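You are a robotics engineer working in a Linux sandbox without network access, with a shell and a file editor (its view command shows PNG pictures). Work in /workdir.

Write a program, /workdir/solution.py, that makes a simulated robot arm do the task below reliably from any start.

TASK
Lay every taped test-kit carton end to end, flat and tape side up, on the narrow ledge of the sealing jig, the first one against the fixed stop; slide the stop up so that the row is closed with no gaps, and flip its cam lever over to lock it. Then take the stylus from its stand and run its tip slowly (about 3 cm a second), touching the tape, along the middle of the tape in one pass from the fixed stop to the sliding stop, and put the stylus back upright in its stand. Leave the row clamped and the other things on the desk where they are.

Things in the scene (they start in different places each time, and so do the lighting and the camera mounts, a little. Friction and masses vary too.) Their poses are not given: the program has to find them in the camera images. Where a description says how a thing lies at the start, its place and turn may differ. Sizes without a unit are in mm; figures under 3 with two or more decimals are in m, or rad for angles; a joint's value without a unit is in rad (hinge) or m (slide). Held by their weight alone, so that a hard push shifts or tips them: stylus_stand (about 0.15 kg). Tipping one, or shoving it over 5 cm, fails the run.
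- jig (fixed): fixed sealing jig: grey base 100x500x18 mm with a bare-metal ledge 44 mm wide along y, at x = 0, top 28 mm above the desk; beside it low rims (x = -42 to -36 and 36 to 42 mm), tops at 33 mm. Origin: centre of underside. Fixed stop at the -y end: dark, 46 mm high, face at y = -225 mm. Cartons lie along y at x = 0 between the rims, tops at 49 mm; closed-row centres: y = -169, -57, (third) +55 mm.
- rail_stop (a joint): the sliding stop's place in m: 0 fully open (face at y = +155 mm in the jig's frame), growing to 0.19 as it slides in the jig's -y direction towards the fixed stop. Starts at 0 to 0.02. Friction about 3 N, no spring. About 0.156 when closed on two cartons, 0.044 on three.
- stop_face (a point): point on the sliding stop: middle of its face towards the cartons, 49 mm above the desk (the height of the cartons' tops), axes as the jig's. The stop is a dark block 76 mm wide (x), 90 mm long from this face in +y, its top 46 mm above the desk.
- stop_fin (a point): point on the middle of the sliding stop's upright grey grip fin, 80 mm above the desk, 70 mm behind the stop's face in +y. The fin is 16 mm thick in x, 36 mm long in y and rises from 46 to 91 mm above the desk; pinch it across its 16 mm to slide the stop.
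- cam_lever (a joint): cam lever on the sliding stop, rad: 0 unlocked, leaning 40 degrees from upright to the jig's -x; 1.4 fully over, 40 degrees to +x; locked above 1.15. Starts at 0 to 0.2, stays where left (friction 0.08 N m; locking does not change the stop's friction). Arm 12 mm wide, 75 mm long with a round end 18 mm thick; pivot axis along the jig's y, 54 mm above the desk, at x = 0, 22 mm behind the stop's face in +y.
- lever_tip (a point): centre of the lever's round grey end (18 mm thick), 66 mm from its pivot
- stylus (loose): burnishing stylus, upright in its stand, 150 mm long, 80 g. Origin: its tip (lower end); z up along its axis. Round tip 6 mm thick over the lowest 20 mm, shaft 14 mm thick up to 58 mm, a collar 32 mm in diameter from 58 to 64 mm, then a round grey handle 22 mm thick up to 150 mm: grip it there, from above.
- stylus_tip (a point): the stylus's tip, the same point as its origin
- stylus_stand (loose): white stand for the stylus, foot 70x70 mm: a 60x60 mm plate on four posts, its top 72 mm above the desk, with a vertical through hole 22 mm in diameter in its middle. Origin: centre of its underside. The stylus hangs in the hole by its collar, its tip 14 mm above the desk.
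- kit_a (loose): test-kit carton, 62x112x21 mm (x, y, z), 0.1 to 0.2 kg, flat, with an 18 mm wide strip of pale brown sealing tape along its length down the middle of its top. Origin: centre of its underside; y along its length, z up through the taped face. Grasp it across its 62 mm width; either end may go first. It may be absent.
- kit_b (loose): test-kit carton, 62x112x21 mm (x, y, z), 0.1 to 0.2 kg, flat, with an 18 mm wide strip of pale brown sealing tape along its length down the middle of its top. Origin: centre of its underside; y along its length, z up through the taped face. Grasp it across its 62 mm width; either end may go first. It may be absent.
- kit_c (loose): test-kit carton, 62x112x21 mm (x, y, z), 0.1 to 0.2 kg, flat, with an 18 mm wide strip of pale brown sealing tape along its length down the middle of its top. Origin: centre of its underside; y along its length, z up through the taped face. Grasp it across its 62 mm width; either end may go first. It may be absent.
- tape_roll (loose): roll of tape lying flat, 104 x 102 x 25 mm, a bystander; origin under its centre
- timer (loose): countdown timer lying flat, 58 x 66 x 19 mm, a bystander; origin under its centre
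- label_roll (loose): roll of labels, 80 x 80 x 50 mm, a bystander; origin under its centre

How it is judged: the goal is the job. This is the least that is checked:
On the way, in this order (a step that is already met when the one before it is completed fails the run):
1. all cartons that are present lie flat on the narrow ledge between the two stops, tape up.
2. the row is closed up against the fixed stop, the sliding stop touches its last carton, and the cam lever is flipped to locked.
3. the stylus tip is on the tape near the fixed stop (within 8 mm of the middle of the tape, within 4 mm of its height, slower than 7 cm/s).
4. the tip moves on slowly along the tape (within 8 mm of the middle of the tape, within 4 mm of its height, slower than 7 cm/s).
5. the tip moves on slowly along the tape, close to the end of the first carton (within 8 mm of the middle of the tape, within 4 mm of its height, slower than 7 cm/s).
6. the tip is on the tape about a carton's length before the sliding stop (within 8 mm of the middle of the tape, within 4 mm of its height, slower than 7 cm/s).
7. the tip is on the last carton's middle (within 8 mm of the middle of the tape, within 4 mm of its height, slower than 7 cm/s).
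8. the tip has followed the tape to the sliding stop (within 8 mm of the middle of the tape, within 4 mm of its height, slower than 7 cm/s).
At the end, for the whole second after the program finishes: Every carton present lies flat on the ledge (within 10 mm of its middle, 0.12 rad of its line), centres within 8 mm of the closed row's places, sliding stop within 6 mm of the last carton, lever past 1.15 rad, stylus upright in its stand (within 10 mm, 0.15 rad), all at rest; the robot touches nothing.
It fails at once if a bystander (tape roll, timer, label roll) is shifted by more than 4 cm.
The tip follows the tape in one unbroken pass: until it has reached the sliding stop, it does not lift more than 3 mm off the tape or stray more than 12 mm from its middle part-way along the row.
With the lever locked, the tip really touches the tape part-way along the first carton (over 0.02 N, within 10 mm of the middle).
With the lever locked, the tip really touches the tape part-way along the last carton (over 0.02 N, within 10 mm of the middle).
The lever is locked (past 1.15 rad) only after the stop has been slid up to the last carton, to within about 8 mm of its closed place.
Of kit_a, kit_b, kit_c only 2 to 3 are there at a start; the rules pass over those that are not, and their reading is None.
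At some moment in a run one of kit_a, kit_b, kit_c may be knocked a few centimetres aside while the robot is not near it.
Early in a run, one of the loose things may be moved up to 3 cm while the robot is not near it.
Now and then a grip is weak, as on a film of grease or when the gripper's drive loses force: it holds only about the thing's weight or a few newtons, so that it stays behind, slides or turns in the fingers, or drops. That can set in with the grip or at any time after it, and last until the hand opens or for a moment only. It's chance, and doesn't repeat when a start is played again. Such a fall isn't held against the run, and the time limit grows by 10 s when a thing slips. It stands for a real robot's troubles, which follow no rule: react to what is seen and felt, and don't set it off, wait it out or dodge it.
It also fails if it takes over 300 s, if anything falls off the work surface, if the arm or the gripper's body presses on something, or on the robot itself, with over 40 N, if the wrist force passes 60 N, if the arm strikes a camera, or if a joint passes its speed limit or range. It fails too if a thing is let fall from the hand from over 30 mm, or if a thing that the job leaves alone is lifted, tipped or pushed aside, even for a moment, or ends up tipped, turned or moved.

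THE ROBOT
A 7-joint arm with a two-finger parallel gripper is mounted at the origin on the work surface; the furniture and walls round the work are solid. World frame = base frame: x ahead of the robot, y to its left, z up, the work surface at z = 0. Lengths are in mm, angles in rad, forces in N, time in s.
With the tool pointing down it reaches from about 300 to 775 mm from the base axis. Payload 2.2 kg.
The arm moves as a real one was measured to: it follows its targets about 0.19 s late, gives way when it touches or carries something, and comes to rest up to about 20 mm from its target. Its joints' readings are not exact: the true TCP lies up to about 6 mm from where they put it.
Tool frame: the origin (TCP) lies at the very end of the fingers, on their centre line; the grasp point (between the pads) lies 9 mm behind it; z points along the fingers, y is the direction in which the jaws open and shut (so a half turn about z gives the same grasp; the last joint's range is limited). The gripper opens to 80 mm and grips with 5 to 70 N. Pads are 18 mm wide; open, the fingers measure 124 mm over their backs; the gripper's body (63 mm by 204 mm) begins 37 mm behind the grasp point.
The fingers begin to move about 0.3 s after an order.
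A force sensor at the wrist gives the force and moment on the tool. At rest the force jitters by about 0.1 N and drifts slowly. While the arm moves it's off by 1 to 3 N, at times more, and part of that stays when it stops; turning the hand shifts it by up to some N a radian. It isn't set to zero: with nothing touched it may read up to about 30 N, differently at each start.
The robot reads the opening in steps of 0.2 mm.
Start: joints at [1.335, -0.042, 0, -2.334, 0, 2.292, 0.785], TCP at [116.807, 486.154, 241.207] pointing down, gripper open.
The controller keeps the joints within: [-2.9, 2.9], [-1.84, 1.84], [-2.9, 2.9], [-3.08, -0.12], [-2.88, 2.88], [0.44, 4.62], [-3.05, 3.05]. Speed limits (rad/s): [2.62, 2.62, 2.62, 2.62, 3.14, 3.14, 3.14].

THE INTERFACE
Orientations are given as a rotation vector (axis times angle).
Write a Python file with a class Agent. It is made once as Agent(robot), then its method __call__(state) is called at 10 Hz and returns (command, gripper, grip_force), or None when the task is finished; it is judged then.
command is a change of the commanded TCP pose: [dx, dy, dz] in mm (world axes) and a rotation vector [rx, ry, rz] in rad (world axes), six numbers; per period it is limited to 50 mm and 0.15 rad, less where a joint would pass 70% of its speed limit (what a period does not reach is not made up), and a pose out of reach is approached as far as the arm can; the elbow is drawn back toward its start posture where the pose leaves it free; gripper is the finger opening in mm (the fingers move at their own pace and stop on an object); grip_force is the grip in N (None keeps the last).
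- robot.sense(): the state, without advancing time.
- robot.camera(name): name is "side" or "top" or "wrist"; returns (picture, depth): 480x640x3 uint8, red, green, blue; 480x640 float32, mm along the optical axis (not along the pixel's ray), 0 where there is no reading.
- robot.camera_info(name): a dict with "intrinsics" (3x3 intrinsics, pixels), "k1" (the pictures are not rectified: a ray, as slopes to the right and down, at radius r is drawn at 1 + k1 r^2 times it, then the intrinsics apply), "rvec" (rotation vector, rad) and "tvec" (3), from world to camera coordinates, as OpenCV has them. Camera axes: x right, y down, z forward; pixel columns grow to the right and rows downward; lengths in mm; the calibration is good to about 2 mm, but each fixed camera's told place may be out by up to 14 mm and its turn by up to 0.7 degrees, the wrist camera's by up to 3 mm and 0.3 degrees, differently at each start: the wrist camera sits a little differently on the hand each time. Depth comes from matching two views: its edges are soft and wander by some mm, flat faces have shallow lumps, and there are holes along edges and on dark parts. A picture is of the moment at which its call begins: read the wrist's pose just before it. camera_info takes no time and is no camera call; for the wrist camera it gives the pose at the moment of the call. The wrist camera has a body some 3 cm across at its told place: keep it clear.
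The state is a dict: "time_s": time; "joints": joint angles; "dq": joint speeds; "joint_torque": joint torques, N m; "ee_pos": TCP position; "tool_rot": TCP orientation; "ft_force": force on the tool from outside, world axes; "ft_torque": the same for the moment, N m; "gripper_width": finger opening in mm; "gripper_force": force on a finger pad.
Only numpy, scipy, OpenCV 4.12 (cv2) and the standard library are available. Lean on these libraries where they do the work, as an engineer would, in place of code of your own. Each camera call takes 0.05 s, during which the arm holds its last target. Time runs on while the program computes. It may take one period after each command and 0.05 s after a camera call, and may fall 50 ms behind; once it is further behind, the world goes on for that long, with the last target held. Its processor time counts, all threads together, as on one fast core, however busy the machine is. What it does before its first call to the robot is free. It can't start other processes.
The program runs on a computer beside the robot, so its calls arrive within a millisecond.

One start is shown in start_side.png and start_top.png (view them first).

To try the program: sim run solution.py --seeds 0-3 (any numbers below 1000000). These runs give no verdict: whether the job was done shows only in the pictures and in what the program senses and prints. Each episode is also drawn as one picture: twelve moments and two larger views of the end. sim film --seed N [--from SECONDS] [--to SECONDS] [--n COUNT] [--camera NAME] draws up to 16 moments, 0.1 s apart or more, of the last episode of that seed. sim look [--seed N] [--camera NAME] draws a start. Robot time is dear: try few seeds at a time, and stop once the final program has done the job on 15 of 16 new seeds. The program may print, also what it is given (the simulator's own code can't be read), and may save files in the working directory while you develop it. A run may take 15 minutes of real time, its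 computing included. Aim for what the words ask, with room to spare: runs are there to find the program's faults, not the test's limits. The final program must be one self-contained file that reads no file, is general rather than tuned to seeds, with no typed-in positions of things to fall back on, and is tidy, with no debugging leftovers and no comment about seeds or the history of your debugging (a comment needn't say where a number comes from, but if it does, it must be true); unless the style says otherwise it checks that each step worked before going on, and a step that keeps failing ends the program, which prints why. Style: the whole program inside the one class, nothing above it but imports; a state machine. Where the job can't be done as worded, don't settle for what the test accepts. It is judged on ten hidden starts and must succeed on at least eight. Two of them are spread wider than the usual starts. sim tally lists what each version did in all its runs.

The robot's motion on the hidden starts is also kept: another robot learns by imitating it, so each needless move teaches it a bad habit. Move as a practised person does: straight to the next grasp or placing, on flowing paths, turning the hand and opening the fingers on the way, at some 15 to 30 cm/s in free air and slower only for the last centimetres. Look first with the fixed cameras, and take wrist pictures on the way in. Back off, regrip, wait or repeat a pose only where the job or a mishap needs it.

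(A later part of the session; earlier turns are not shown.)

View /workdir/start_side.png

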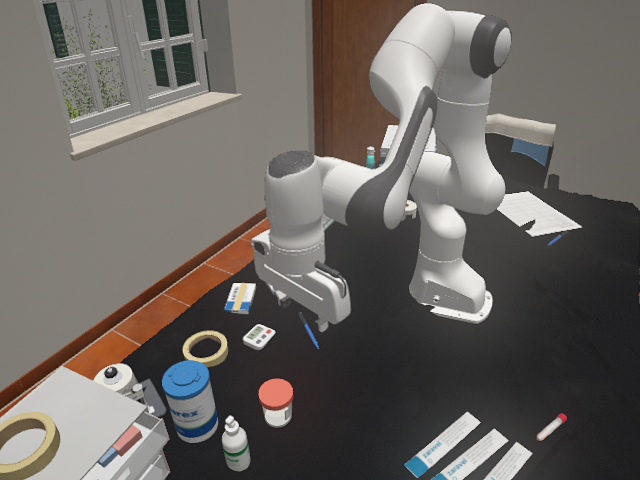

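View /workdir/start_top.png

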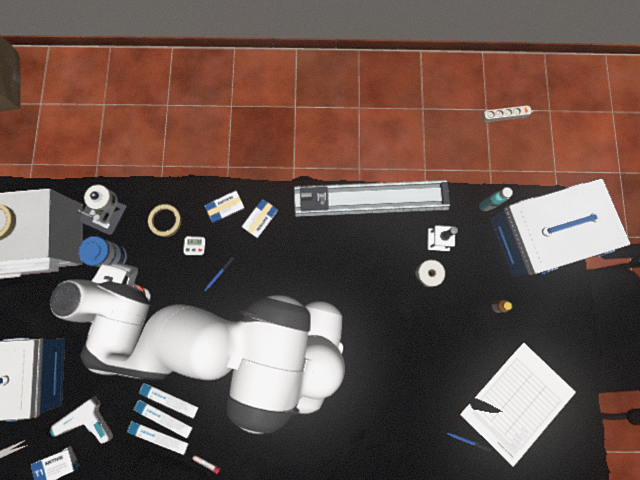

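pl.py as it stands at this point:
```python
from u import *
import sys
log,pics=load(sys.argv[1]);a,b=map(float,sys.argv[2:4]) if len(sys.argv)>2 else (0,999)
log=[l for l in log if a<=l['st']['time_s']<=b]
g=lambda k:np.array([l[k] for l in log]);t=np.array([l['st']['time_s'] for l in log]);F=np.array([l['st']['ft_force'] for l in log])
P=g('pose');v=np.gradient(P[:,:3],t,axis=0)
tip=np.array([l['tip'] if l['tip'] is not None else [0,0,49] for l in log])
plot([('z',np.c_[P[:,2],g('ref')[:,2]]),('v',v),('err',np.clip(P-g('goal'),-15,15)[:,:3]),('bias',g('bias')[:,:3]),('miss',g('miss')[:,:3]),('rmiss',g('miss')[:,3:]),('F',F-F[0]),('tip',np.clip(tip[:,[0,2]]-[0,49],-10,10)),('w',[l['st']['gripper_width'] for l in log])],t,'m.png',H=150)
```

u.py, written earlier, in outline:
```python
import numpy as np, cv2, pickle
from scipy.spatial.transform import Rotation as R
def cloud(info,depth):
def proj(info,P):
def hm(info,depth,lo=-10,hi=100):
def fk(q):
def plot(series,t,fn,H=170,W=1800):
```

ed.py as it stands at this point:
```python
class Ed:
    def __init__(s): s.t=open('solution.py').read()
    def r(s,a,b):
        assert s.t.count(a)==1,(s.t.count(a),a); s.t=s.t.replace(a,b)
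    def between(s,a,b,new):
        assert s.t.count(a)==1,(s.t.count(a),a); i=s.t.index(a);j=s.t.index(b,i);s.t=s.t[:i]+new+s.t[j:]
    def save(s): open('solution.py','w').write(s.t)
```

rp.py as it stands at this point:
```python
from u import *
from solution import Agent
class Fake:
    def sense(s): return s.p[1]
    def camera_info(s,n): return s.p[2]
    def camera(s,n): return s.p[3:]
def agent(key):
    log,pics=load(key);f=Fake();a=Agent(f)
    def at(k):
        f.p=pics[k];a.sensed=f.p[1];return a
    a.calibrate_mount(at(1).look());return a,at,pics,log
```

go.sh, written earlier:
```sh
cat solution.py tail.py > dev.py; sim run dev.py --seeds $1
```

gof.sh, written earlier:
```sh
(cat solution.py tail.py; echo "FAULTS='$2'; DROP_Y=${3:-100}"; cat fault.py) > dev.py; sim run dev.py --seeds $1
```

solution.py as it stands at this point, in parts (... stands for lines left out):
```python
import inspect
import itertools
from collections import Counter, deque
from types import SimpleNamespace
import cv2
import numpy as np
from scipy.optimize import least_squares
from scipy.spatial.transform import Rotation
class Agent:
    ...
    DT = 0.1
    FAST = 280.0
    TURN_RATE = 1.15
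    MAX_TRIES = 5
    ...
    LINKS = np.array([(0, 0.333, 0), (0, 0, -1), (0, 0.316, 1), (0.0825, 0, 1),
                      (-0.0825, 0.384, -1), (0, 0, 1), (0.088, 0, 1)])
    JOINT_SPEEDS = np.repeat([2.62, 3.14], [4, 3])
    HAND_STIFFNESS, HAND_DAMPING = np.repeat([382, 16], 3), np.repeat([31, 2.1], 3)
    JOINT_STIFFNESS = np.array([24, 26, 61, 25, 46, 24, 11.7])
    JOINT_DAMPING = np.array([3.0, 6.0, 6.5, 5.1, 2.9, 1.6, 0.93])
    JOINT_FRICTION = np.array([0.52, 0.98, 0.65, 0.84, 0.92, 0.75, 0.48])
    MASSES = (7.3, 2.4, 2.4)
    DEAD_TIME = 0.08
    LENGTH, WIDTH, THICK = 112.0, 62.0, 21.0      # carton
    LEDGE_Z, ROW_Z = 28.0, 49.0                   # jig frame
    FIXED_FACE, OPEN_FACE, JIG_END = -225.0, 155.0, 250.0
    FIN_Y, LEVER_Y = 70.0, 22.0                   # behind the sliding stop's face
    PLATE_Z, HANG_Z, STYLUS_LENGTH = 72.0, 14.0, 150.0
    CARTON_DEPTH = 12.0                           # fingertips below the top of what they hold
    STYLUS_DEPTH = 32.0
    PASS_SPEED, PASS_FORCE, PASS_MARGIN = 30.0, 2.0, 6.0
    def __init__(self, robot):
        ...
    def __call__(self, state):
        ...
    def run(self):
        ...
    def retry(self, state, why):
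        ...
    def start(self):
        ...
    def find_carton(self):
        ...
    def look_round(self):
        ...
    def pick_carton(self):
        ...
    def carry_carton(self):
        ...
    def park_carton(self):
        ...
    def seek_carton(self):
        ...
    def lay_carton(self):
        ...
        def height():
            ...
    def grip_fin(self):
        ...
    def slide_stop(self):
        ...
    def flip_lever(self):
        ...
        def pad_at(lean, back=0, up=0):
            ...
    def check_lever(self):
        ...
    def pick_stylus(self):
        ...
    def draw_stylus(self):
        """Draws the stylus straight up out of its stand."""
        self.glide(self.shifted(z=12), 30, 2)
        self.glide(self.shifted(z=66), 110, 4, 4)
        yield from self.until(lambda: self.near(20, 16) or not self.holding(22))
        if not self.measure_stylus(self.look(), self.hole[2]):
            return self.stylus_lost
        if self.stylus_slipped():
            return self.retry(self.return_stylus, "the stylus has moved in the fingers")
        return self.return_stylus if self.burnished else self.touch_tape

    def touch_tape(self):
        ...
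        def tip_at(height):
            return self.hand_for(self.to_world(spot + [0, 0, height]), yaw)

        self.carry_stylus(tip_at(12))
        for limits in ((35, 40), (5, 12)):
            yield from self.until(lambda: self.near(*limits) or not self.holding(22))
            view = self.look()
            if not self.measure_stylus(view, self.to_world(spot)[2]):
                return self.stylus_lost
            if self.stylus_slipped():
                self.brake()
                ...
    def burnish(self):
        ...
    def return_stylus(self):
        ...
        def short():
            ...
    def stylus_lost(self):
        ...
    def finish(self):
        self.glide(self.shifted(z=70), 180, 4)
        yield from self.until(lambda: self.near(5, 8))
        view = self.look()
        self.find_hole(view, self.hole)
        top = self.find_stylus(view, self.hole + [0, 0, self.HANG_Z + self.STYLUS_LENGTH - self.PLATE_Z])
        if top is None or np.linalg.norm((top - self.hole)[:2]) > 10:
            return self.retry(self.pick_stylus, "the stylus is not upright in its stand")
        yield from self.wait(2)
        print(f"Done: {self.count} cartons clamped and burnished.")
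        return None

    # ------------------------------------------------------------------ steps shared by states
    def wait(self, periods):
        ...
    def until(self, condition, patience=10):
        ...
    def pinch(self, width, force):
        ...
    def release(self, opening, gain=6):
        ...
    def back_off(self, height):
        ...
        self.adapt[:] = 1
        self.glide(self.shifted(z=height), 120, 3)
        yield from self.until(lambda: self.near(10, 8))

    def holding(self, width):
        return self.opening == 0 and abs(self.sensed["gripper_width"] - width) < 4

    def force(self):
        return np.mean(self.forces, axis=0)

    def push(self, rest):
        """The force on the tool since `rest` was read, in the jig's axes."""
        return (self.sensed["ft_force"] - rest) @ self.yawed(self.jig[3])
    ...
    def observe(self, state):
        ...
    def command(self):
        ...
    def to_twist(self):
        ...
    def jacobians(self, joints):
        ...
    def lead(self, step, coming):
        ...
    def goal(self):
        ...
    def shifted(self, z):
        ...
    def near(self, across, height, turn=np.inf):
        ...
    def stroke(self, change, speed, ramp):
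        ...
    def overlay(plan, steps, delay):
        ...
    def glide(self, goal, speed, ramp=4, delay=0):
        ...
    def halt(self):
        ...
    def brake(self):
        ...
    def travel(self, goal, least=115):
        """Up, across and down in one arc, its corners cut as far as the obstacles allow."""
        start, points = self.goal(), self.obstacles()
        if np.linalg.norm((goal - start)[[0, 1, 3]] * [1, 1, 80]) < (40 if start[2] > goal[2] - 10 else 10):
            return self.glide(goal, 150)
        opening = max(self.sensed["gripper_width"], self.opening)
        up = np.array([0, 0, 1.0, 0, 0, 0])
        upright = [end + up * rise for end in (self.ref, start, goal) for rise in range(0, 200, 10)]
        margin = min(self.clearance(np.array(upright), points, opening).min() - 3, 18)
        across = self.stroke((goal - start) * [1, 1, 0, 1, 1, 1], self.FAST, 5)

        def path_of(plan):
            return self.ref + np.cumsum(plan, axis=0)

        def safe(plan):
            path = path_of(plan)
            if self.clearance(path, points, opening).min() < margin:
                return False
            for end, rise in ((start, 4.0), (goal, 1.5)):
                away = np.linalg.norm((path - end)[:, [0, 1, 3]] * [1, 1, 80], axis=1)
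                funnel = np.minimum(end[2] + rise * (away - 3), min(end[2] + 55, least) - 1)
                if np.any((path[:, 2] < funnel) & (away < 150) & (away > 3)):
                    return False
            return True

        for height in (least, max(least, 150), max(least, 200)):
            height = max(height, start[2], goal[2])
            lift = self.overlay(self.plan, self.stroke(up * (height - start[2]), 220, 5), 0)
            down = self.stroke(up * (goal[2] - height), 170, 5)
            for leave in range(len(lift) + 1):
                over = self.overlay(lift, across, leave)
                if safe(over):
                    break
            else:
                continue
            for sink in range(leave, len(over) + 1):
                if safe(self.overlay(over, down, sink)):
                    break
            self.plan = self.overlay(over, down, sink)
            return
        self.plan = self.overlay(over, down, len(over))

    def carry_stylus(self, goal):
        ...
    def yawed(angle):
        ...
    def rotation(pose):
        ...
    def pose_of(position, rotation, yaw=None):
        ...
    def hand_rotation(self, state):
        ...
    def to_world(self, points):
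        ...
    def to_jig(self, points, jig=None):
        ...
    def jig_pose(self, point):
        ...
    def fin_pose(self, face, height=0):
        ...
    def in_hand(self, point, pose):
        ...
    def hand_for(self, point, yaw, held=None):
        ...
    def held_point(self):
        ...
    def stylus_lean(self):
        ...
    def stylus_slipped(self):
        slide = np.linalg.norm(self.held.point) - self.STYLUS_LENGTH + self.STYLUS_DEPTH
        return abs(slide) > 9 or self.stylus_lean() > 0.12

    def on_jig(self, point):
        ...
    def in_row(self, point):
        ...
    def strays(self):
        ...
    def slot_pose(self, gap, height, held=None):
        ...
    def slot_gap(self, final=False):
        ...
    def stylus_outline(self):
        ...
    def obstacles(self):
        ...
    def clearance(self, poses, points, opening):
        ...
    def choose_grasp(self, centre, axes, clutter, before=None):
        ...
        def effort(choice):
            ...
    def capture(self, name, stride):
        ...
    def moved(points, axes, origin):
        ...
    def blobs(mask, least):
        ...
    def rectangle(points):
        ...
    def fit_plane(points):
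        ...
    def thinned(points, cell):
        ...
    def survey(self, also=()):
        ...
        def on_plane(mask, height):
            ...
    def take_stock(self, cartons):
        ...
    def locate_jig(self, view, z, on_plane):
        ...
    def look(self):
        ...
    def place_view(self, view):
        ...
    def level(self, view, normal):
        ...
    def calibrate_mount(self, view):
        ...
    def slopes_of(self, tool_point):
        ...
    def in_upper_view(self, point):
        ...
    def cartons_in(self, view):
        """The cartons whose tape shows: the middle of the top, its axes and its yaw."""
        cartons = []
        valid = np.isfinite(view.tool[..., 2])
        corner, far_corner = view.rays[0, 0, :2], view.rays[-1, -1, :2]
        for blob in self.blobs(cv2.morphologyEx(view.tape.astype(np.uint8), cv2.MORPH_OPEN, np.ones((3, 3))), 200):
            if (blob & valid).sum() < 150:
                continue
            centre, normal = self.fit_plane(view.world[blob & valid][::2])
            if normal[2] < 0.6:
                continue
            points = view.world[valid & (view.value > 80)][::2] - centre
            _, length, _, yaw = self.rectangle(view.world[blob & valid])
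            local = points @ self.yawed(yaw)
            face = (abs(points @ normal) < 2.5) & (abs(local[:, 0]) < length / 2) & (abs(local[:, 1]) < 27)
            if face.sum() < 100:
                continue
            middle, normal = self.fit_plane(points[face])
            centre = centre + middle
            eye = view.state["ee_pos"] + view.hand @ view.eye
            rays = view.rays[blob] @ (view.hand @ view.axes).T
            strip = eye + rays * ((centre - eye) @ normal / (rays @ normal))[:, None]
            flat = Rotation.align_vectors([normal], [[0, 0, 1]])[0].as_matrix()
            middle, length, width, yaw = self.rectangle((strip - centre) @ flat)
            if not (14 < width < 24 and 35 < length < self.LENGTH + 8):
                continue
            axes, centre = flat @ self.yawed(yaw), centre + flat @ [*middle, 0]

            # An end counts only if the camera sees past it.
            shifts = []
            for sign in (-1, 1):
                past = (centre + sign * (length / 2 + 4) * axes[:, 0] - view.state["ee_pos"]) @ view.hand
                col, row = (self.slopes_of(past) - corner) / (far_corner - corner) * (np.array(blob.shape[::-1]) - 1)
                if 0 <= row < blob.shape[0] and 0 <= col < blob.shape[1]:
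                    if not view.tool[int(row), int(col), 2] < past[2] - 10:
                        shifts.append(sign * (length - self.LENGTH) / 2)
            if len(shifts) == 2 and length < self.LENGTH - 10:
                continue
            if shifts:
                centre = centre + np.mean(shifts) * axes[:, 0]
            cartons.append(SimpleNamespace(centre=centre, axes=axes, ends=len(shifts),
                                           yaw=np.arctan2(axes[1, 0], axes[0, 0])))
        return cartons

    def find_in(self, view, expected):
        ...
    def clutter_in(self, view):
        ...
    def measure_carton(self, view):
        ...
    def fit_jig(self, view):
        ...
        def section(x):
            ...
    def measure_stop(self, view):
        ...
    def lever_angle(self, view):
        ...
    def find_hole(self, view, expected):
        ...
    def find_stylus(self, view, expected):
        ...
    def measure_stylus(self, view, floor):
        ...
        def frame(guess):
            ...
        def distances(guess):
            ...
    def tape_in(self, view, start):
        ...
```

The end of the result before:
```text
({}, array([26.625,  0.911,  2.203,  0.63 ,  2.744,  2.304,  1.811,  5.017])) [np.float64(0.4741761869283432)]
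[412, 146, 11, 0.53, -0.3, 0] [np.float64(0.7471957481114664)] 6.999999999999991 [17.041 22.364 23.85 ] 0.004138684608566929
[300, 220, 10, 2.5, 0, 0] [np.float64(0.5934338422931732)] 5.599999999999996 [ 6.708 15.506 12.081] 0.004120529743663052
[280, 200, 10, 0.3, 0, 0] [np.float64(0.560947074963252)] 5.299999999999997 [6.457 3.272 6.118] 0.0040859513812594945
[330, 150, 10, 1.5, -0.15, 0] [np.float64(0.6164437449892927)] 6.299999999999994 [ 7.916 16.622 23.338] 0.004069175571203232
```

```bash
cd /workdir; sh go.sh 33; sh gof.sh 23 pass,fin,drop 60; k=$(ls -t d/ev_* | head -1); grep -v "fit_jig\|find_in\|find_hole\|choose" $k | cut -c1-170;  k=${k#d/ev_}; k=${k%.txt}; python3 pl.py $k 22 99
```

View /workdir/m.png

```text
seed 33: ran (60.95 s, 0.1 s of it while the program computed)
  peaks (forces smoothed over 0.04 s; joint_speed as a share of its limit): {'wrist_N': 13.49, 'joint_speed': 0.51}
  printed:
    22.2 s: the carton has turned in the fingers; trying again.
    Done: 3 cartons clamped and burnished.
    key 71815
seed 33 drawn, picture: /workdir/pics/film_12_33.png
1 run
seed 23: ran (60.68 s, 0.12 s of it while the program computed)
  peaks (forces smoothed over 0.04 s; joint_speed as a share of its limit): {'wrist_N': 13.58, 'joint_speed': 0.33}
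  printed:
    5.9 s: the carton slipped from the fingers; trying again.
    28.9 s: the stop did not close the row; trying again.
    Done: 2 cartons clamped and burnished.
    key 68273
seed 23 drawn, picture: /workdir/pics/film_13_23.png
1 run
0.00 == start pose [116.71 485.78 238.28   1.33] err [0. 0. 0.] row_end -225.0
   0.00 #0 survey 119ms ([(([-86.16, 443.41,  21.  ]), (1.19)), (([-195.76,  489.43,   21.  ]), (2.87))], True, 0, -225.0, ([-120.24, -162.64]), 2)
   0.00 #1 calibrate_mount 4ms [-0.08 -0.21  1.99]
0.00 == pick_carton pose [116.71 485.78 238.28   1.33] err [0. 0. 0.] row_end -225.0
   0.00 #1 travel 8ms (20, ([425.12, 271.42,  54.  ,   1.12,   0.  ,   0.  ]))
   3.38 #4 survey 64ms ([], False, 0, -225.0, ([-120.73, -161.57]), 2)
3.38 == carry_carton pose [424.26 286.15   9.74   1.14] err [-0.63  1.16 -0.78] row_end -225.0
   3.38 #4 travel 27ms (30, ([ 466.36, -318.18,   59.  ,    1.5 ,   -0.  ,    0.  ]))
   3.98 #5 measure_carton 12ms (np.True_, ([ -0.85,   0.02, -12.65]), ([999.99,  -0.35,  -4.43]), ([  -4.43,   -2.  , -999.99]))
   4.92 #6 measure_carton 8ms (np.True_, ([ -0.82,   0.01, -12.62]), ([999.98,  -0.22,  -5.62]), ([  -5.62,   -2.89, -999.98]))
5.88 == seek_carton pose [ 463.08 -228.77  141.14    1.43] err [ -5.68 105.1   81.18] row_end -225.0
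   6.17 #8 survey 54ms ([(([-195.77,  489.47,   21.  ]), (2.88)), (([ -1.41, -72.79,  51.27]), (1.64))], True, 0, -225.0, ([-120.73, -161.57]), 2)
6.17 == pick_carton pose [ 466.92 -288.94  116.17    1.47] err [0.99 3.8  2.49] row_end -225.0
   6.17 #8 travel 3ms (14, ([ 473.88, -243.54,   85.86,    1.57,    0.  ,    0.  ]))
   8.88 #11 survey 54ms ([(([-195.79,  489.41,   21.  ]), (2.88))], True, 0, -225.0, ([-121.28, -160.78]), 2)
8.88 == carry_carton pose [ 473.33 -243.54   40.47    1.57] err [ 0.17  0.25 -0.35] row_end -225.0
   8.88 #11 travel 15ms (33, ([ 468.76, -334.61,   60.59,    1.5 ,    0.  ,    0.  ]))
   9.43 #12 measure_carton 8ms (np.True_, ([  0.75,  -0.01, -12.09]), ([999.96,  -2.82,  -8.11]), ([  -8.12,   -1.71, -999.97]))
   11.78 #13 measure_carton 7ms (np.True_, ([  0.75,   0.02, -12.09]), ([999.97,  -2.44,  -7.53]), ([  -7.54,   -2.27, -999.97]))
   12.03 #14 measure_carton 4ms (np.True_, ([  0.75,  -0.  , -12.08]), ([999.97,  -2.56,  -7.62]), ([  -7.63,   -2.2 , -999.97]))
12.18 == lay_carton pose [ 468.02 -335.24   72.4     1.5 ] err [-2.04  0.32 11.54] row_end -225.0
13.57 == find_carton pose [ 471.25 -340.22   39.1     1.5 ] err [1.65 1.98 1.74] row_end -112.6
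   13.57 #15 survey 49ms ([(([-195.76,  489.46,   21.  ]), (2.87))], False, 1, (-112.61129656444061), ([-121.28, -160.78]), 2)
13.57 == pick_carton pose [ 471.25 -340.22   39.1     1.5 ] err [1.65 1.98 1.74] row_end -112.6
   13.57 #15 travel 27ms (36, ([319.75, 330.65,  55.94,   2.8 ,  -0.  ,  -0.  ]))
   18.52 #18 survey 56ms ([], True, 1, (-112.61129656444061), ([-122.42, -161.22]), 2)
18.52 == carry_carton pose [316.94 338.77   9.34   2.81] err [ 0.13 -0.26 -0.78] row_end -112.6
   18.52 #18 travel 27ms (29, ([ 477.87, -222.59,   60.94,    1.5 ,    0.  ,    0.  ]))
   19.07 #19 measure_carton 8ms (np.True_, ([  1.32,   0.01, -12.73]), ([999.96,  -1.63,  -8.87]), ([  -8.87,   -2.95, -999.96]))
   21.23 #20 measure_carton 8ms (np.True_, ([  1.3 ,  -0.01, -12.71]), ([999.97,  -2.19,  -7.96]), ([  -7.97,   -2.86, -999.96]))
   21.38 #21 measure_carton 8ms (np.True_, ([  1.32,  -0.05, -12.65]), ([999.96,  -2.2 ,  -8.66]), ([  -8.67,   -2.26, -999.96]))
21.52 == lay_carton pose [ 476.59 -225.41   61.58    1.5 ] err [-1.28 -1.4   1.35] row_end -112.6
22.82 == grip_fin pose [ 478.72 -228.32   38.34    1.5 ] err [1.33 2.74 1.61] row_end 0.1
   22.82 #21 travel 14ms (19, ([496.3 ,  46.39, 104.87,   1.5 ,   0.  ,  -0.  ]))
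   24.23 #22 measure_stop 4ms (True, ([142.29]))
   24.48 #23 measure_stop 3ms (True, ([142.64]))
   25.93 #24 survey 61ms ([], True, 2, (0.11565687565202154), ([-121.79, -160.75]), 2)
25.93 == slide_stop pose [496.22  43.99  74.06   1.5 ] err [ 0.16 -0.05 -0.53] row_end 0.1
   28.48 #25 measure_stop 3ms (True, ([17.2]))
28.93 == grip_fin pose [ 487.93 -117.6    75.79    1.5 ] err [1.45 0.04 0.31] row_end 0.1
   28.93 #25 travel 7ms (26, ([487.57, -81.1 , 104.59,   1.5 ,   0.  ,   0.  ]))
   29.23 #26 measure_stop 0ms (True, ([17.12]))
   31.38 #27 measure_stop 0ms (True, ([16.92]))
   32.83 #28 survey 48ms ([], True, 2, (0.11565687565202154), ([-121.52, -162.13]), 2)
32.83 == slide_stop pose [487.95 -81.29  73.67   1.5 ] err [ 0.38  0.1  -0.95] row_end 0.1
   34.08 #29 measure_stop 3ms (True, ([2.27]))
34.08 == flip_lever pose [486.92 -96.77  73.77   1.51] err [0. 0. 0.] row_end 0.1
38.42 == check_lever pose [ 554.23 -156.83  118.49    1.5 ] err [  9.91  -2.54 -32.81] row_end 0.1
   38.42 #30 lever_angle 3ms 1.3772871871565364
38.42 == pick_stylus pose [ 554.23 -156.83  118.49    1.5 ] err [  9.91  -2.54 -32.81] row_end 0.1
   38.42 #30 travel 7ms (20, ([ 349.38, -324.69,  187.62,    1.5 ,    0.  ,    0.  ]))
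   39.98 #31 find_stylus 0ms None
   40.33 #32 find_stylus 4ms [ 348.56 -321.79  165.31]
42.17 == draw_stylus pose [ 348.47 -321.35  132.72    1.5 ] err [-0.1   0.45 -0.6 ] row_end 0.1
   43.27 #33 measure_stylus 7ms (True, ([ -1.6 ,   0.1 , 117.01]), ([   3.8 ,   -0.99, -999.99]))
43.27 == touch_tape pose [ 348.82 -322.04  196.65    1.5 ] err [  0.25  -0.25 -14.66] row_end 0.1
   44.23 #34 measure_stylus 4ms (True, ([ -1.55,   0.39, 117.13]), ([   3.03,   -4.01, -999.99]))
   44.23 #34 tape_in 3ms [-1.07 49.61]
   44.58 #35 measure_stylus 8ms (True, ([ -1.48,   0.3 , 117.22]), ([   2.14,   -4.37, -999.99]))
   44.58 #35 tape_in 0ms [-0.83 49.63]
45.42 == burnish pose [ 466.33 -388.66  167.59    1.5 ] err [ 0.07 -0.32  1.32] row_end 0.1
   46.12 #36 measure_stylus 8ms (True, ([-18.63,  -0.  , 115.2 ]), ([ 137.94,   -1.03, -990.44]))
   46.12 #36 tape_in 0ms [-0.81 49.8 ]
   46.77 #37 measure_stylus 4ms (True, ([-33.11,   0.25, 113.1 ]), ([ 247.14,   -3.78, -968.97]))
   46.77 #37 tape_in 3ms [-0.51 49.73]
   47.02 #38 measure_stylus 7ms (True, ([-32.97,   0.08, 113.22]), ([ 245.24,   -0.9 , -969.46]))
   47.02 #38 tape_in 0ms [-0.39 49.68]
   47.88 #39 measure_stylus 3ms (True, ([-33.59,   0.32, 113.06]), ([ 250.44,   -3.87, -968.13]))
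   47.88 #39 tape_in 4ms [-0.28 49.68]
   48.73 #40 measure_stylus 8ms (True, ([-33.82,   0.08, 112.96]), ([ 253.79,   -1.23, -967.26]))
   48.73 #40 tape_in 0ms [ 0.14 49.67]
   49.58 #41 measure_stylus 8ms (True, ([-34.08,   0.57, 112.84]), ([ 255.56,   -7.53, -966.76]))
   49.58 #41 tape_in 0ms [-0.12 49.67]
   50.42 #42 measure_stylus 8ms (True, ([-36.07,  -0.04, 112.44]), ([ 271.16,    0.18, -962.54]))
   50.42 #42 tape_in 0ms [-0.48 49.56]
   51.27 #43 measure_stylus 7ms (True, ([-39.83,  -0.04, 111.42]), ([ 299.47,   -1.52, -954.11]))
   51.27 #43 tape_in 0ms [-0.29 49.46]
   52.12 #44 measure_stylus 7ms (True, ([-39.69,   0.67, 111.51]), ([ 299.2 ,   -8.34, -954.16]))
   52.12 #44 tape_in 3ms [-0.04 49.57]
   52.98 #45 measure_stylus 8ms (True, ([-40.14,   0.07, 111.05]), ([ 303.73,   -1.83, -952.76]))
   52.98 #45 tape_in 0ms [ 0.23 49.55]
   53.83 #46 measure_stylus 8ms (True, ([-40.14,   0.07, 111.05]), ([ 303.73,   -1.83, -952.76]))
   53.83 #46 tape_in 0ms [ 0.07 49.49]
54.58 == return_stylus pose [ 484.34 -137.42  160.67    1.5 ] err [0. 0. 0.] row_end 0.1
   55.67 #47 measure_stylus 7ms (True, ([-42.83,   0.19, 110.33]), ([ 322.5 ,   -3.06, -946.56]))
   56.02 #48 measure_stylus 12ms (True, ([-43.74,   0.42, 110.04]), ([ 331.56,   -5.1 , -943.42]))
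   56.58 #49 measure_stylus 7ms (True, ([-43.83,   0.16, 109.91]), ([ 332.42,   -2.98, -943.13]))
58.52 == finish pose [ 347.45 -316.26  132.36    1.51] err [ 0.06  0.05 -0.74] row_end 0.1
   59.12 #50 find_stylus 0ms [ 346.04 -320.29  164.12]
```

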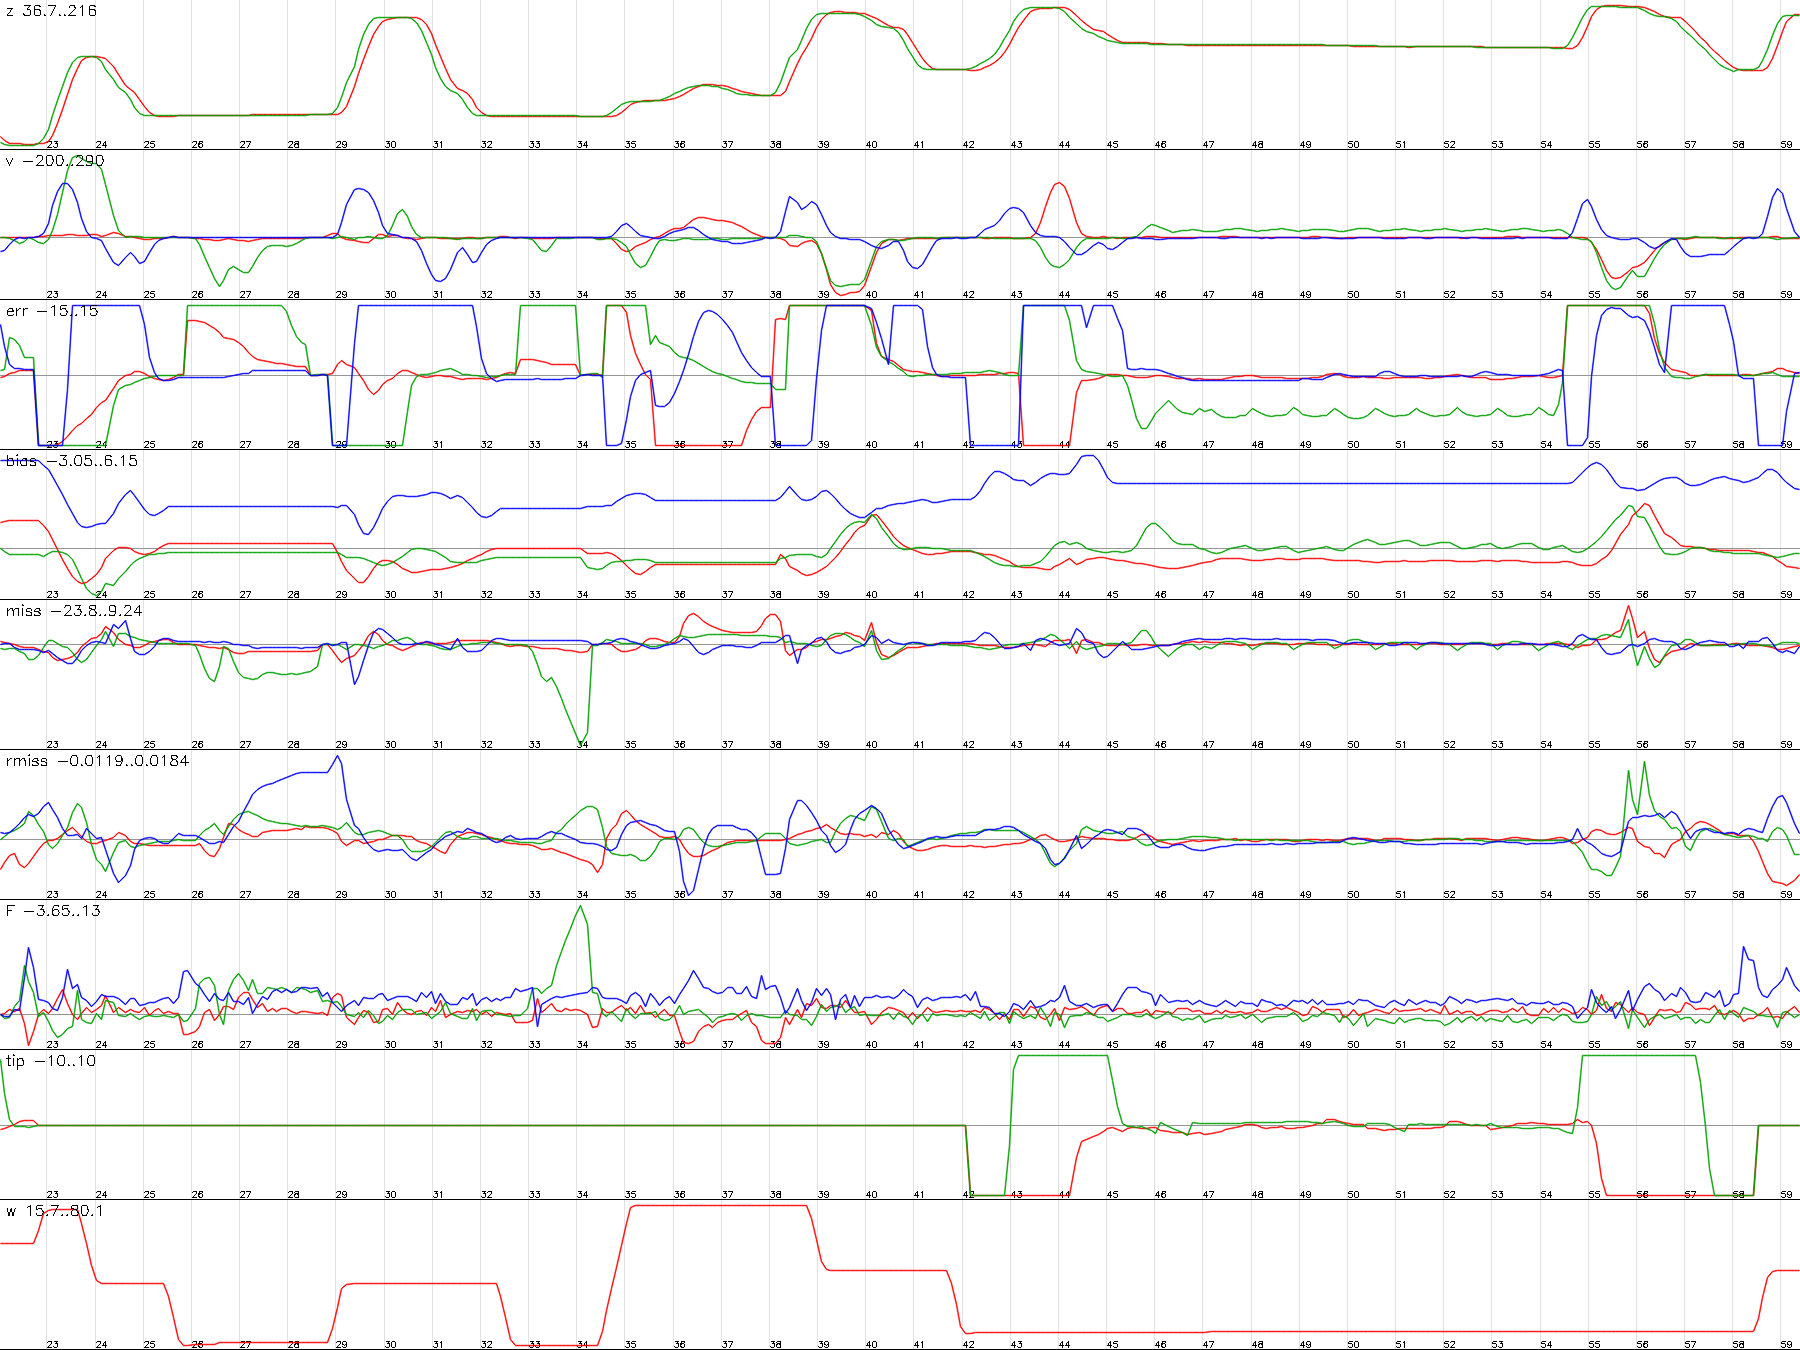

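```bash
cd /workdir; cat > a9.py <<'E'
from u import *
import sys
key,a,b=sys.argv[1],float(sys.argv[2]),float(sys.argv[3])
log,_=load(key)
for l in log:
    s=l['st']
    if a<s['time_s']<b:print('%.2f'%s['time_s'],l['name'],round(s['gripper_force'],1),round(s['gripper_width'],1),s['ft_force'].round(1),l['pose'][:3].round(1),l['ref'][2].round(1))
E
python3 a9.py 68273 44.7 47.4; python3 a9.py 71815 21 22.6; awk '$1>16 && $1<32' d/ev_71815.txt | grep -v fit_jig| cut -c1-170
```

View /workdir/pics/film_13_23.png

```text
44.73 touch_tape 19.4 21.5 [-7.8  5.6 -1.6] [ 465.3 -387.7  184.7] 178.9
44.83 touch_tape 19.4 21.5 [-7.   5.2 -1.3] [ 465.6 -388.   183.1] 176.0
44.92 touch_tape 19.4 21.5 [-6.8  5.3 -1.2] [ 465.9 -388.3  181.5] 173.0
45.02 touch_tape 19.4 21.5 [-6.6  4.8 -1.3] [ 466.3 -388.5  178.3] 170.2
45.12 touch_tape 19.4 21.5 [-7.4  5.1 -2. ] [ 466.5 -388.7  174.2] 168.9
45.23 touch_tape 19.4 21.5 [-7.   5.3 -1.1] [ 466.3 -388.6  170.5] 167.6
45.33 touch_tape 19.4 21.5 [-6.9  5.6 -0.1] [ 466.1 -388.4  168. ] 166.3
45.42 burnish 19.4 21.5 [-7.6  5.6  0.7] [ 466.3 -388.7  167.6] 166.3
45.52 burnish 19.4 21.5 [-7.6  5.7  0.8] [ 466.4 -388.6  167.6] 166.3
45.62 burnish 19.4 21.5 [-7.4  5.4  0.8] [ 466.4 -388.7  167.5] 166.4
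45.73 burnish 19.4 21.5 [-7.5  5.4  0.3] [ 466.5 -387.8  167.6] 166.3
45.83 burnish 19.4 21.5 [-7.1  5.7  0.2] [ 466.8 -384.8  167.4] 166.1
45.92 burnish 19.4 21.5 [-7.9  5.3 -0.1] [ 467.2 -380.2  167.1] 166.0
46.02 burnish 19.4 21.5 [-7.3  5.1 -1.3] [ 467.7 -375.6  166.7] 165.5
46.12 burnish 19.4 21.5 [-7.4  5.4 -0. ] [ 467.9 -371.6  166.3] 165.3
46.27 burnish 19.4 21.5 [-7.4  6.  -1. ] [ 468.  -366.9  165.7] 165.3
46.38 burnish 19.4 21.5 [-7.6  5.3 -0.9] [ 468.1 -364.8  165.4] 165.3
46.48 burnish 19.4 21.5 [-6.9  5.2 -0.8] [ 468.1 -362.8  165.1] 165.3
46.58 burnish 19.4 21.5 [-7.   4.9 -0.9] [ 468.2 -360.5  164.8] 165.3
46.67 burnish 19.4 21.5 [-7.   5.2 -0.7] [ 468.3 -357.8  164.4] 165.3
46.77 burnish 19.4 21.5 [-7.3  5.  -1.2] [ 468.5 -354.9  164.1] 165.3
46.92 burnish 19.4 21.5 [-7.2  5.5 -0.7] [ 468.8 -350.7  164. ] 165.3
47.02 burnish 19.4 21.5 [-7.6  4.7 -1.1] [ 468.9 -348.3  164.1] 165.3
47.17 burnish 5.0 21.7 [-7.6  5.  -1.4] [ 469.3 -344.8  164.2] 165.3
47.27 burnish 5.0 21.7 [-7.2  5.1 -1.5] [ 469.5 -342.7  164.2] 165.3
47.38 burnish 5.0 21.7 [-7.6  5.2 -1.1] [ 469.8 -340.3  164.2] 165.3
21.05 carry_carton 34.9 62.3 [1.9 2.3 3. ] [394.5 122.7  64.5] 89.6
21.15 carry_carton 34.9 62.3 [-0.2  1.1  3.9] [396.6 112.2  81.6] 109.4
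21.25 carry_carton 34.9 62.3 [1.3 1.8 3.3] [399.9  96.5  97.8] 127.7
21.35 carry_carton 34.9 62.3 [1.9 1.3 4.9] [405.5  74.6 114.1] 141.0
21.45 carry_carton 34.9 62.3 [ 2.4 -0.1  5.4] [411.3  49.1 128.4] 147.7
21.55 carry_carton 34.9 62.3 [ 3.2 -0.3  3.6] [418.6  23.9 138.7] 149.4
21.65 carry_carton 34.9 62.3 [0.8 1.1 4.3] [426.8  -0.8 144.6] 149.4
21.75 carry_carton 34.9 62.3 [ 1.6 -0.7  4.3] [435.4 -25.5 147.7] 149.4
21.85 carry_carton 34.9 62.3 [-0.3  1.3  3.5] [444.5 -50.7 148.5] 148.1
21.95 carry_carton 34.9 62.3 [-0.8 -0.9  4.7] [453.6 -76.5 148. ] 143.1
22.05 carry_carton 34.9 62.3 [-0.3  0.4  5.4] [ 462.4 -102.1  145.1] 133.2
22.15 carry_carton 34.9 62.3 [ 1.3 -1.5  4.5] [ 469.7 -124.2  138.3] 119.6
22.25 park_carton 34.9 62.3 [ 0.5 -0.8  2.6] [ 474.4 -141.1  127.7] 105.0
22.40 park_carton 34.9 62.3 [ 1.7 -0.9  3.7] [ 477.  -153.8  108. ] 92.6
22.50 park_carton 34.9 62.3 [ 0.5 -0.4  3.1] [ 476.9 -155.4   97. ] 84.7
16.80 == find_carton pose [ 474.8  -230.72   42.06    1.53] err [1.39 3.39 1.46] row_end 0.7
   16.80 #16 survey 74ms ([(([-66.39, 320.57,  21.  ]), (0.59))], False, 2, (0.7436410630465957), ([-113.23, -253.01]), 3)
16.80 == pick_carton pose [ 474.8  -230.72   42.06    1.53] err [1.39 3.39 1.46] row_end 0.7
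   16.80 #16 choose_grasp 16ms (([  0.54, -38.  ,   0.  ,  78.  ]), ([ 7.1 , 33.26]), (14.35))
   16.80 #16 travel 15ms (22, ([392.07, 127.92,  55.61,   0.54,   0.  ,   0.  ]))
   18.55 #17 find_in 3ms (([421.23, 151.76,  21.88]), (0.54), 1, ([ 9.71, 10.9 , -9.82]))
   18.55 #17 choose_grasp 4ms (([  0.54, -38.  ,   0.  ,  78.  ]), ([11.84, 33.26]), (14.35))
   18.80 #18 find_in 3ms (([421.79, 151.94,  21.88]), (0.55), 1, ([ 7.55, 12.29, -9.82]))
   18.80 #18 choose_grasp 8ms (([  0.55, -38.  ,   0.  ,  78.  ]), ([10.81, 33.26]), (14.32))
   20.45 #19 survey 79ms ([], True, 2, (0.7436410630465957), ([-113.  , -253.04]), 3)
20.45 == carry_carton pose [389.53 131.44   9.49   0.55] err [ 0.12 -0.62 -0.39] row_end 0.7
   20.45 #19 travel 19ms (23, ([ 477.28, -152.12,   60.61,    1.52,    0.  ,   -0.  ]))
   20.90 #20 measure_carton 11ms (np.True_, ([ 37.89,  -0.2 , -12.49]), ([999.93, -11.1 ,   3.98]), ([   4.05,    6.44, -999.97]))
   22.25 #21 measure_carton 3ms (False, ([ 37.89,  -0.2 , -12.49]), ([999.93, -11.1 ,   3.98]), ([   4.05,    6.44, -999.97]))
22.25 == park_carton pose [ 474.38 -141.14  127.67    1.48] err [-2.78 10.82 67.7 ] row_end 0.7
   22.25 #21 travel 0ms (4, ([ 477.28, -152.12,   83.61,    1.52,    0.  ,    0.  ]))
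24.30 == seek_carton pose [ 478.5  -151.98   37.93    1.52] err [0.5  0.12 0.14] row_end 0.7
   25.00 #23 survey 70ms ([], False, 2, (0.7436410630465957), ([-114.16, -253.06]), 3)
25.00 == look_round pose [ 479.96 -150.64   98.46    1.52] err [ 1.96  1.46 -6.54] row_end 0.7
   25.00 #23 travel 4ms (19, ([434.72, 226.5 , 171.61,   1.52,  -0.  ,  -0.  ]))
   25.50 #24 survey 74ms ([], False, 2, (0.7436410630465957), ([-112.97, -251.6 ]), 3)
   25.95 #25 survey 68ms ([], False, 2, (0.7436410630465957), ([-113.79, -252.36]), 3)
   26.40 #26 survey 50ms ([], True, 3, (120.70638656616211), ([-112.87, -251.6 ]), 3)
26.40 == grip_fin pose [451.68  66.09 170.97   1.52] err [  6.14 -65.76  -0.64] row_end 120.7
   26.40 #26 travel 7ms (16, ([486.25,  41.93, 104.61,   1.52,  -0.  ,  -0.  ]))
   27.55 #27 measure_stop 0ms (True, ([142.26]))
   27.90 #28 measure_stop 0ms (True, ([142.84]))
   29.35 #29 survey 60ms ([], True, 3, (120.70638656616211), ([-112.85, -251.91]), 3)
29.35 == slide_stop pose [486.88  39.88  73.54   1.53] err [ 0.38  0.13 -0.67] row_end 120.7
   30.60 #30 measure_stop 0ms (True, ([115.46]))
30.60 == flip_lever pose [485.62  11.52  73.58   1.53] err [0. 0. 0.] row_end 120.7
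```

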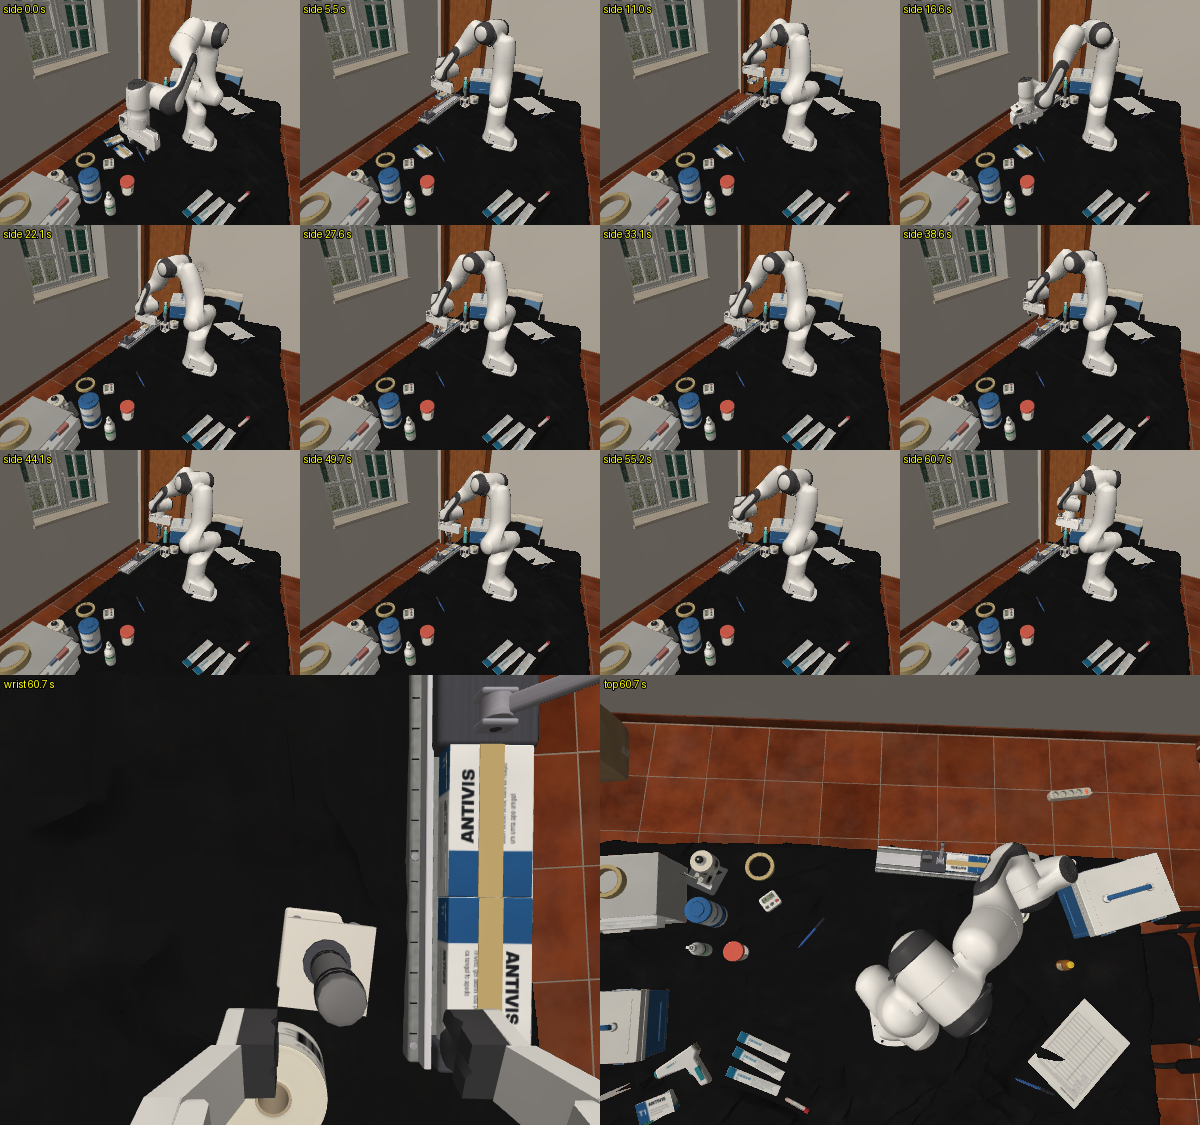

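```bash
cd /workdir; python3 - <<'E'
from ed import *
e=Ed()
e.r("""            if normal[2] < 0.6:
                continue
""","""            if normal[2] < 0.6:
                continue
            blob &= ~(abs((view.world - centre) @ normal) > 6)        # another carton's tape behind
""")
e.between("            for end, rise in ((start, 4.0), (goal, 1.5)):","        for height in (least",'''            # Leave and arrive steeply, to stay over the low things that lie round both ends.
            gone, left = (np.linalg.norm((path - end)[:, [0, 1, 3]] * [1, 1, 80], axis=1) for end in (start, goal))
            away = np.minimum(gone, left)
            base, rise = np.where(gone < left, start[2], goal[2]), np.where(gone < left, 4.0, 1.5)
            funnel = np.minimum(base + rise * (away - 3), np.minimum(base + 55, least) - 1)
            return not np.any((path[:, 2] < funnel) & (away > 3))

''')
e.r("""        return abs(slide) > 9 or self.stylus_lean() > 0.12""","""        return abs(slide) > 9 or self.stylus_lean() > 0.12 or self.grip_sags()""")
e.r("    def force(self):","""    def grip_sags(self):
        return self.sensed["gripper_force"] < 0.5 * self.grip

    def force(self):""")
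e.r("""        yield from self.until(lambda: self.near(20, 16) or not self.holding(22))
""","""        yield from self.wait(2)
        yield from self.until(lambda: self.near(20, 16) or self.grip_sags())
        if self.grip_sags():
            self.brake()
""")
e.t=e.t.replace('"the stylus has moved in the fingers"','"the stylus is slipping"')
e.save()
s=open('fault.py').read()
s=s.replace("w = 24","g = 5")
open('fault.py','w').write(s)
E
cat > a10.py <<'E'
from rp import *
from types import SimpleNamespace as N
a,at,pics,log=agent('71815');a.tilt=np.array([.01,.011,-.014])
for k in (17,18,20,21):print(k,[(c.centre,c.ends) for c in a.cartons_in(at(k).look())])
E
python3 a10.py; sh gof.sh 21 askew,stay; k=$(ls -t d/ev_* | head -1); grep  "==\|survey\|travel" $k | cut -c1-210
```

```text
17 [(array([421.623, 151.776,  21.896]), 1)]
18 [(array([421.966, 151.967,  21.991]), 1)]
20 [(array([423.133, 150.69 ,  47.301]), 1)]
21 []
seed 21: ran (19.39 s, 0.09 s of it while the program computed)
  peaks (forces smoothed over 0.04 s; joint_speed as a share of its limit): {'wrist_N': 7.03, 'joint_speed': 0.38}
  printed:
    7.8 s: the carton did not sink between the rims; trying again.
    10.1 s: the carton did not sink between the rims; trying again.
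    12.8 s: the carton did not sink between the rims; trying again.
    15.4 s: the carton did not sink between the rims; trying again.
    Giving up: the carton did not sink between the rims (5 times).
    key 75394
seed 21 drawn, picture: /workdir/pics/film_14_21.png
1 run
0.00 == start pose [116.7  485.79 238.3    1.33] err [0. 0. 0.] row_end -225.0
   0.00 #0 survey 132ms ([(([-60.63, 330.78,  21.  ]), (2.77)), (([-100.01,  482.87,   21.  ]), (1.5)), (([-221.2 ,  514.68,   21.  ]), (1.8))], True, 0, -225.0, ([-128.63, -116.73]), 3)
0.00 == pick_carton pose [116.7  485.79 238.3    1.33] err [0. 0. 0.] row_end -225.0
   0.00 #1 travel 3ms (15, ([293.86, 363.  ,  54.  ,   1.74,   0.  ,   0.  ]))
   2.89 #4 survey 38ms ([(([-60.55, 331.01,  21.  ]), (2.77)), (([-100.07,  483.04,   21.  ]), (1.49))], True, 0, -225.0, ([-129.28, -116.22]), 3)
2.89 == carry_carton pose [296.96 364.6    9.66   1.75] err [ 0.94  0.79 -0.7 ] row_end -225.0
   2.89 #4 travel 27ms (35, ([ 452.58, -310.85,   64.  ,    1.6 ,    0.  ,    0.  ]))
6.39 == lay_carton pose [ 451.27 -311.21   73.62    1.6 ] err [-0.33 -0.11  8.08] row_end -225.0
7.79 == carry_carton pose [ 454.85 -309.52   73.47    1.6 ] err [ 3.23  0.88 -4.62] row_end -225.0
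   7.79 #7 travel 0ms (4, ([ 451.6 , -311.1 ,   65.53,    1.6 ,    0.01,    0.  ]))
8.64 == lay_carton pose [ 450.59 -310.24   65.45    1.6 ] err [-1.24  0.89  0.09] row_end -225.0
10.14 == carry_carton pose [ 454.51 -311.37   73.44    1.6 ] err [ 2.55 -0.07 -4.44] row_end -225.0
   10.14 #10 travel 0ms (4, ([ 451.83, -311.13,   65.36,    1.6 ,    0.01,    0.  ]))
10.99 == lay_carton pose [ 450.55 -310.33   65.49    1.6 ] err [-1.64  0.81  0.22] row_end -225.0
12.79 == carry_carton pose [ 454.58 -311.79   73.54    1.6 ] err [ 2.28 -0.51 -4.36] row_end -225.0
   12.79 #13 travel 0ms (4, ([ 452.2 , -311.14,   65.27,    1.6 ,    0.01,    0.  ]))
13.64 == lay_carton pose [ 450.84 -310.73   65.51    1.6 ] err [-1.35  0.39  0.44] row_end -225.0
15.44 == carry_carton pose [ 454.59 -311.73   73.53    1.6 ] err [ 2.2  -0.79 -4.43] row_end -225.0
   15.44 #16 travel 0ms (4, ([ 452.19, -311.12,   65.07,    1.6 ,    0.01,    0.  ]))
16.29 == lay_carton pose [ 450.93 -310.67   65.47    1.6 ] err [-1.29  0.47  0.3 ] row_end -225.0
```

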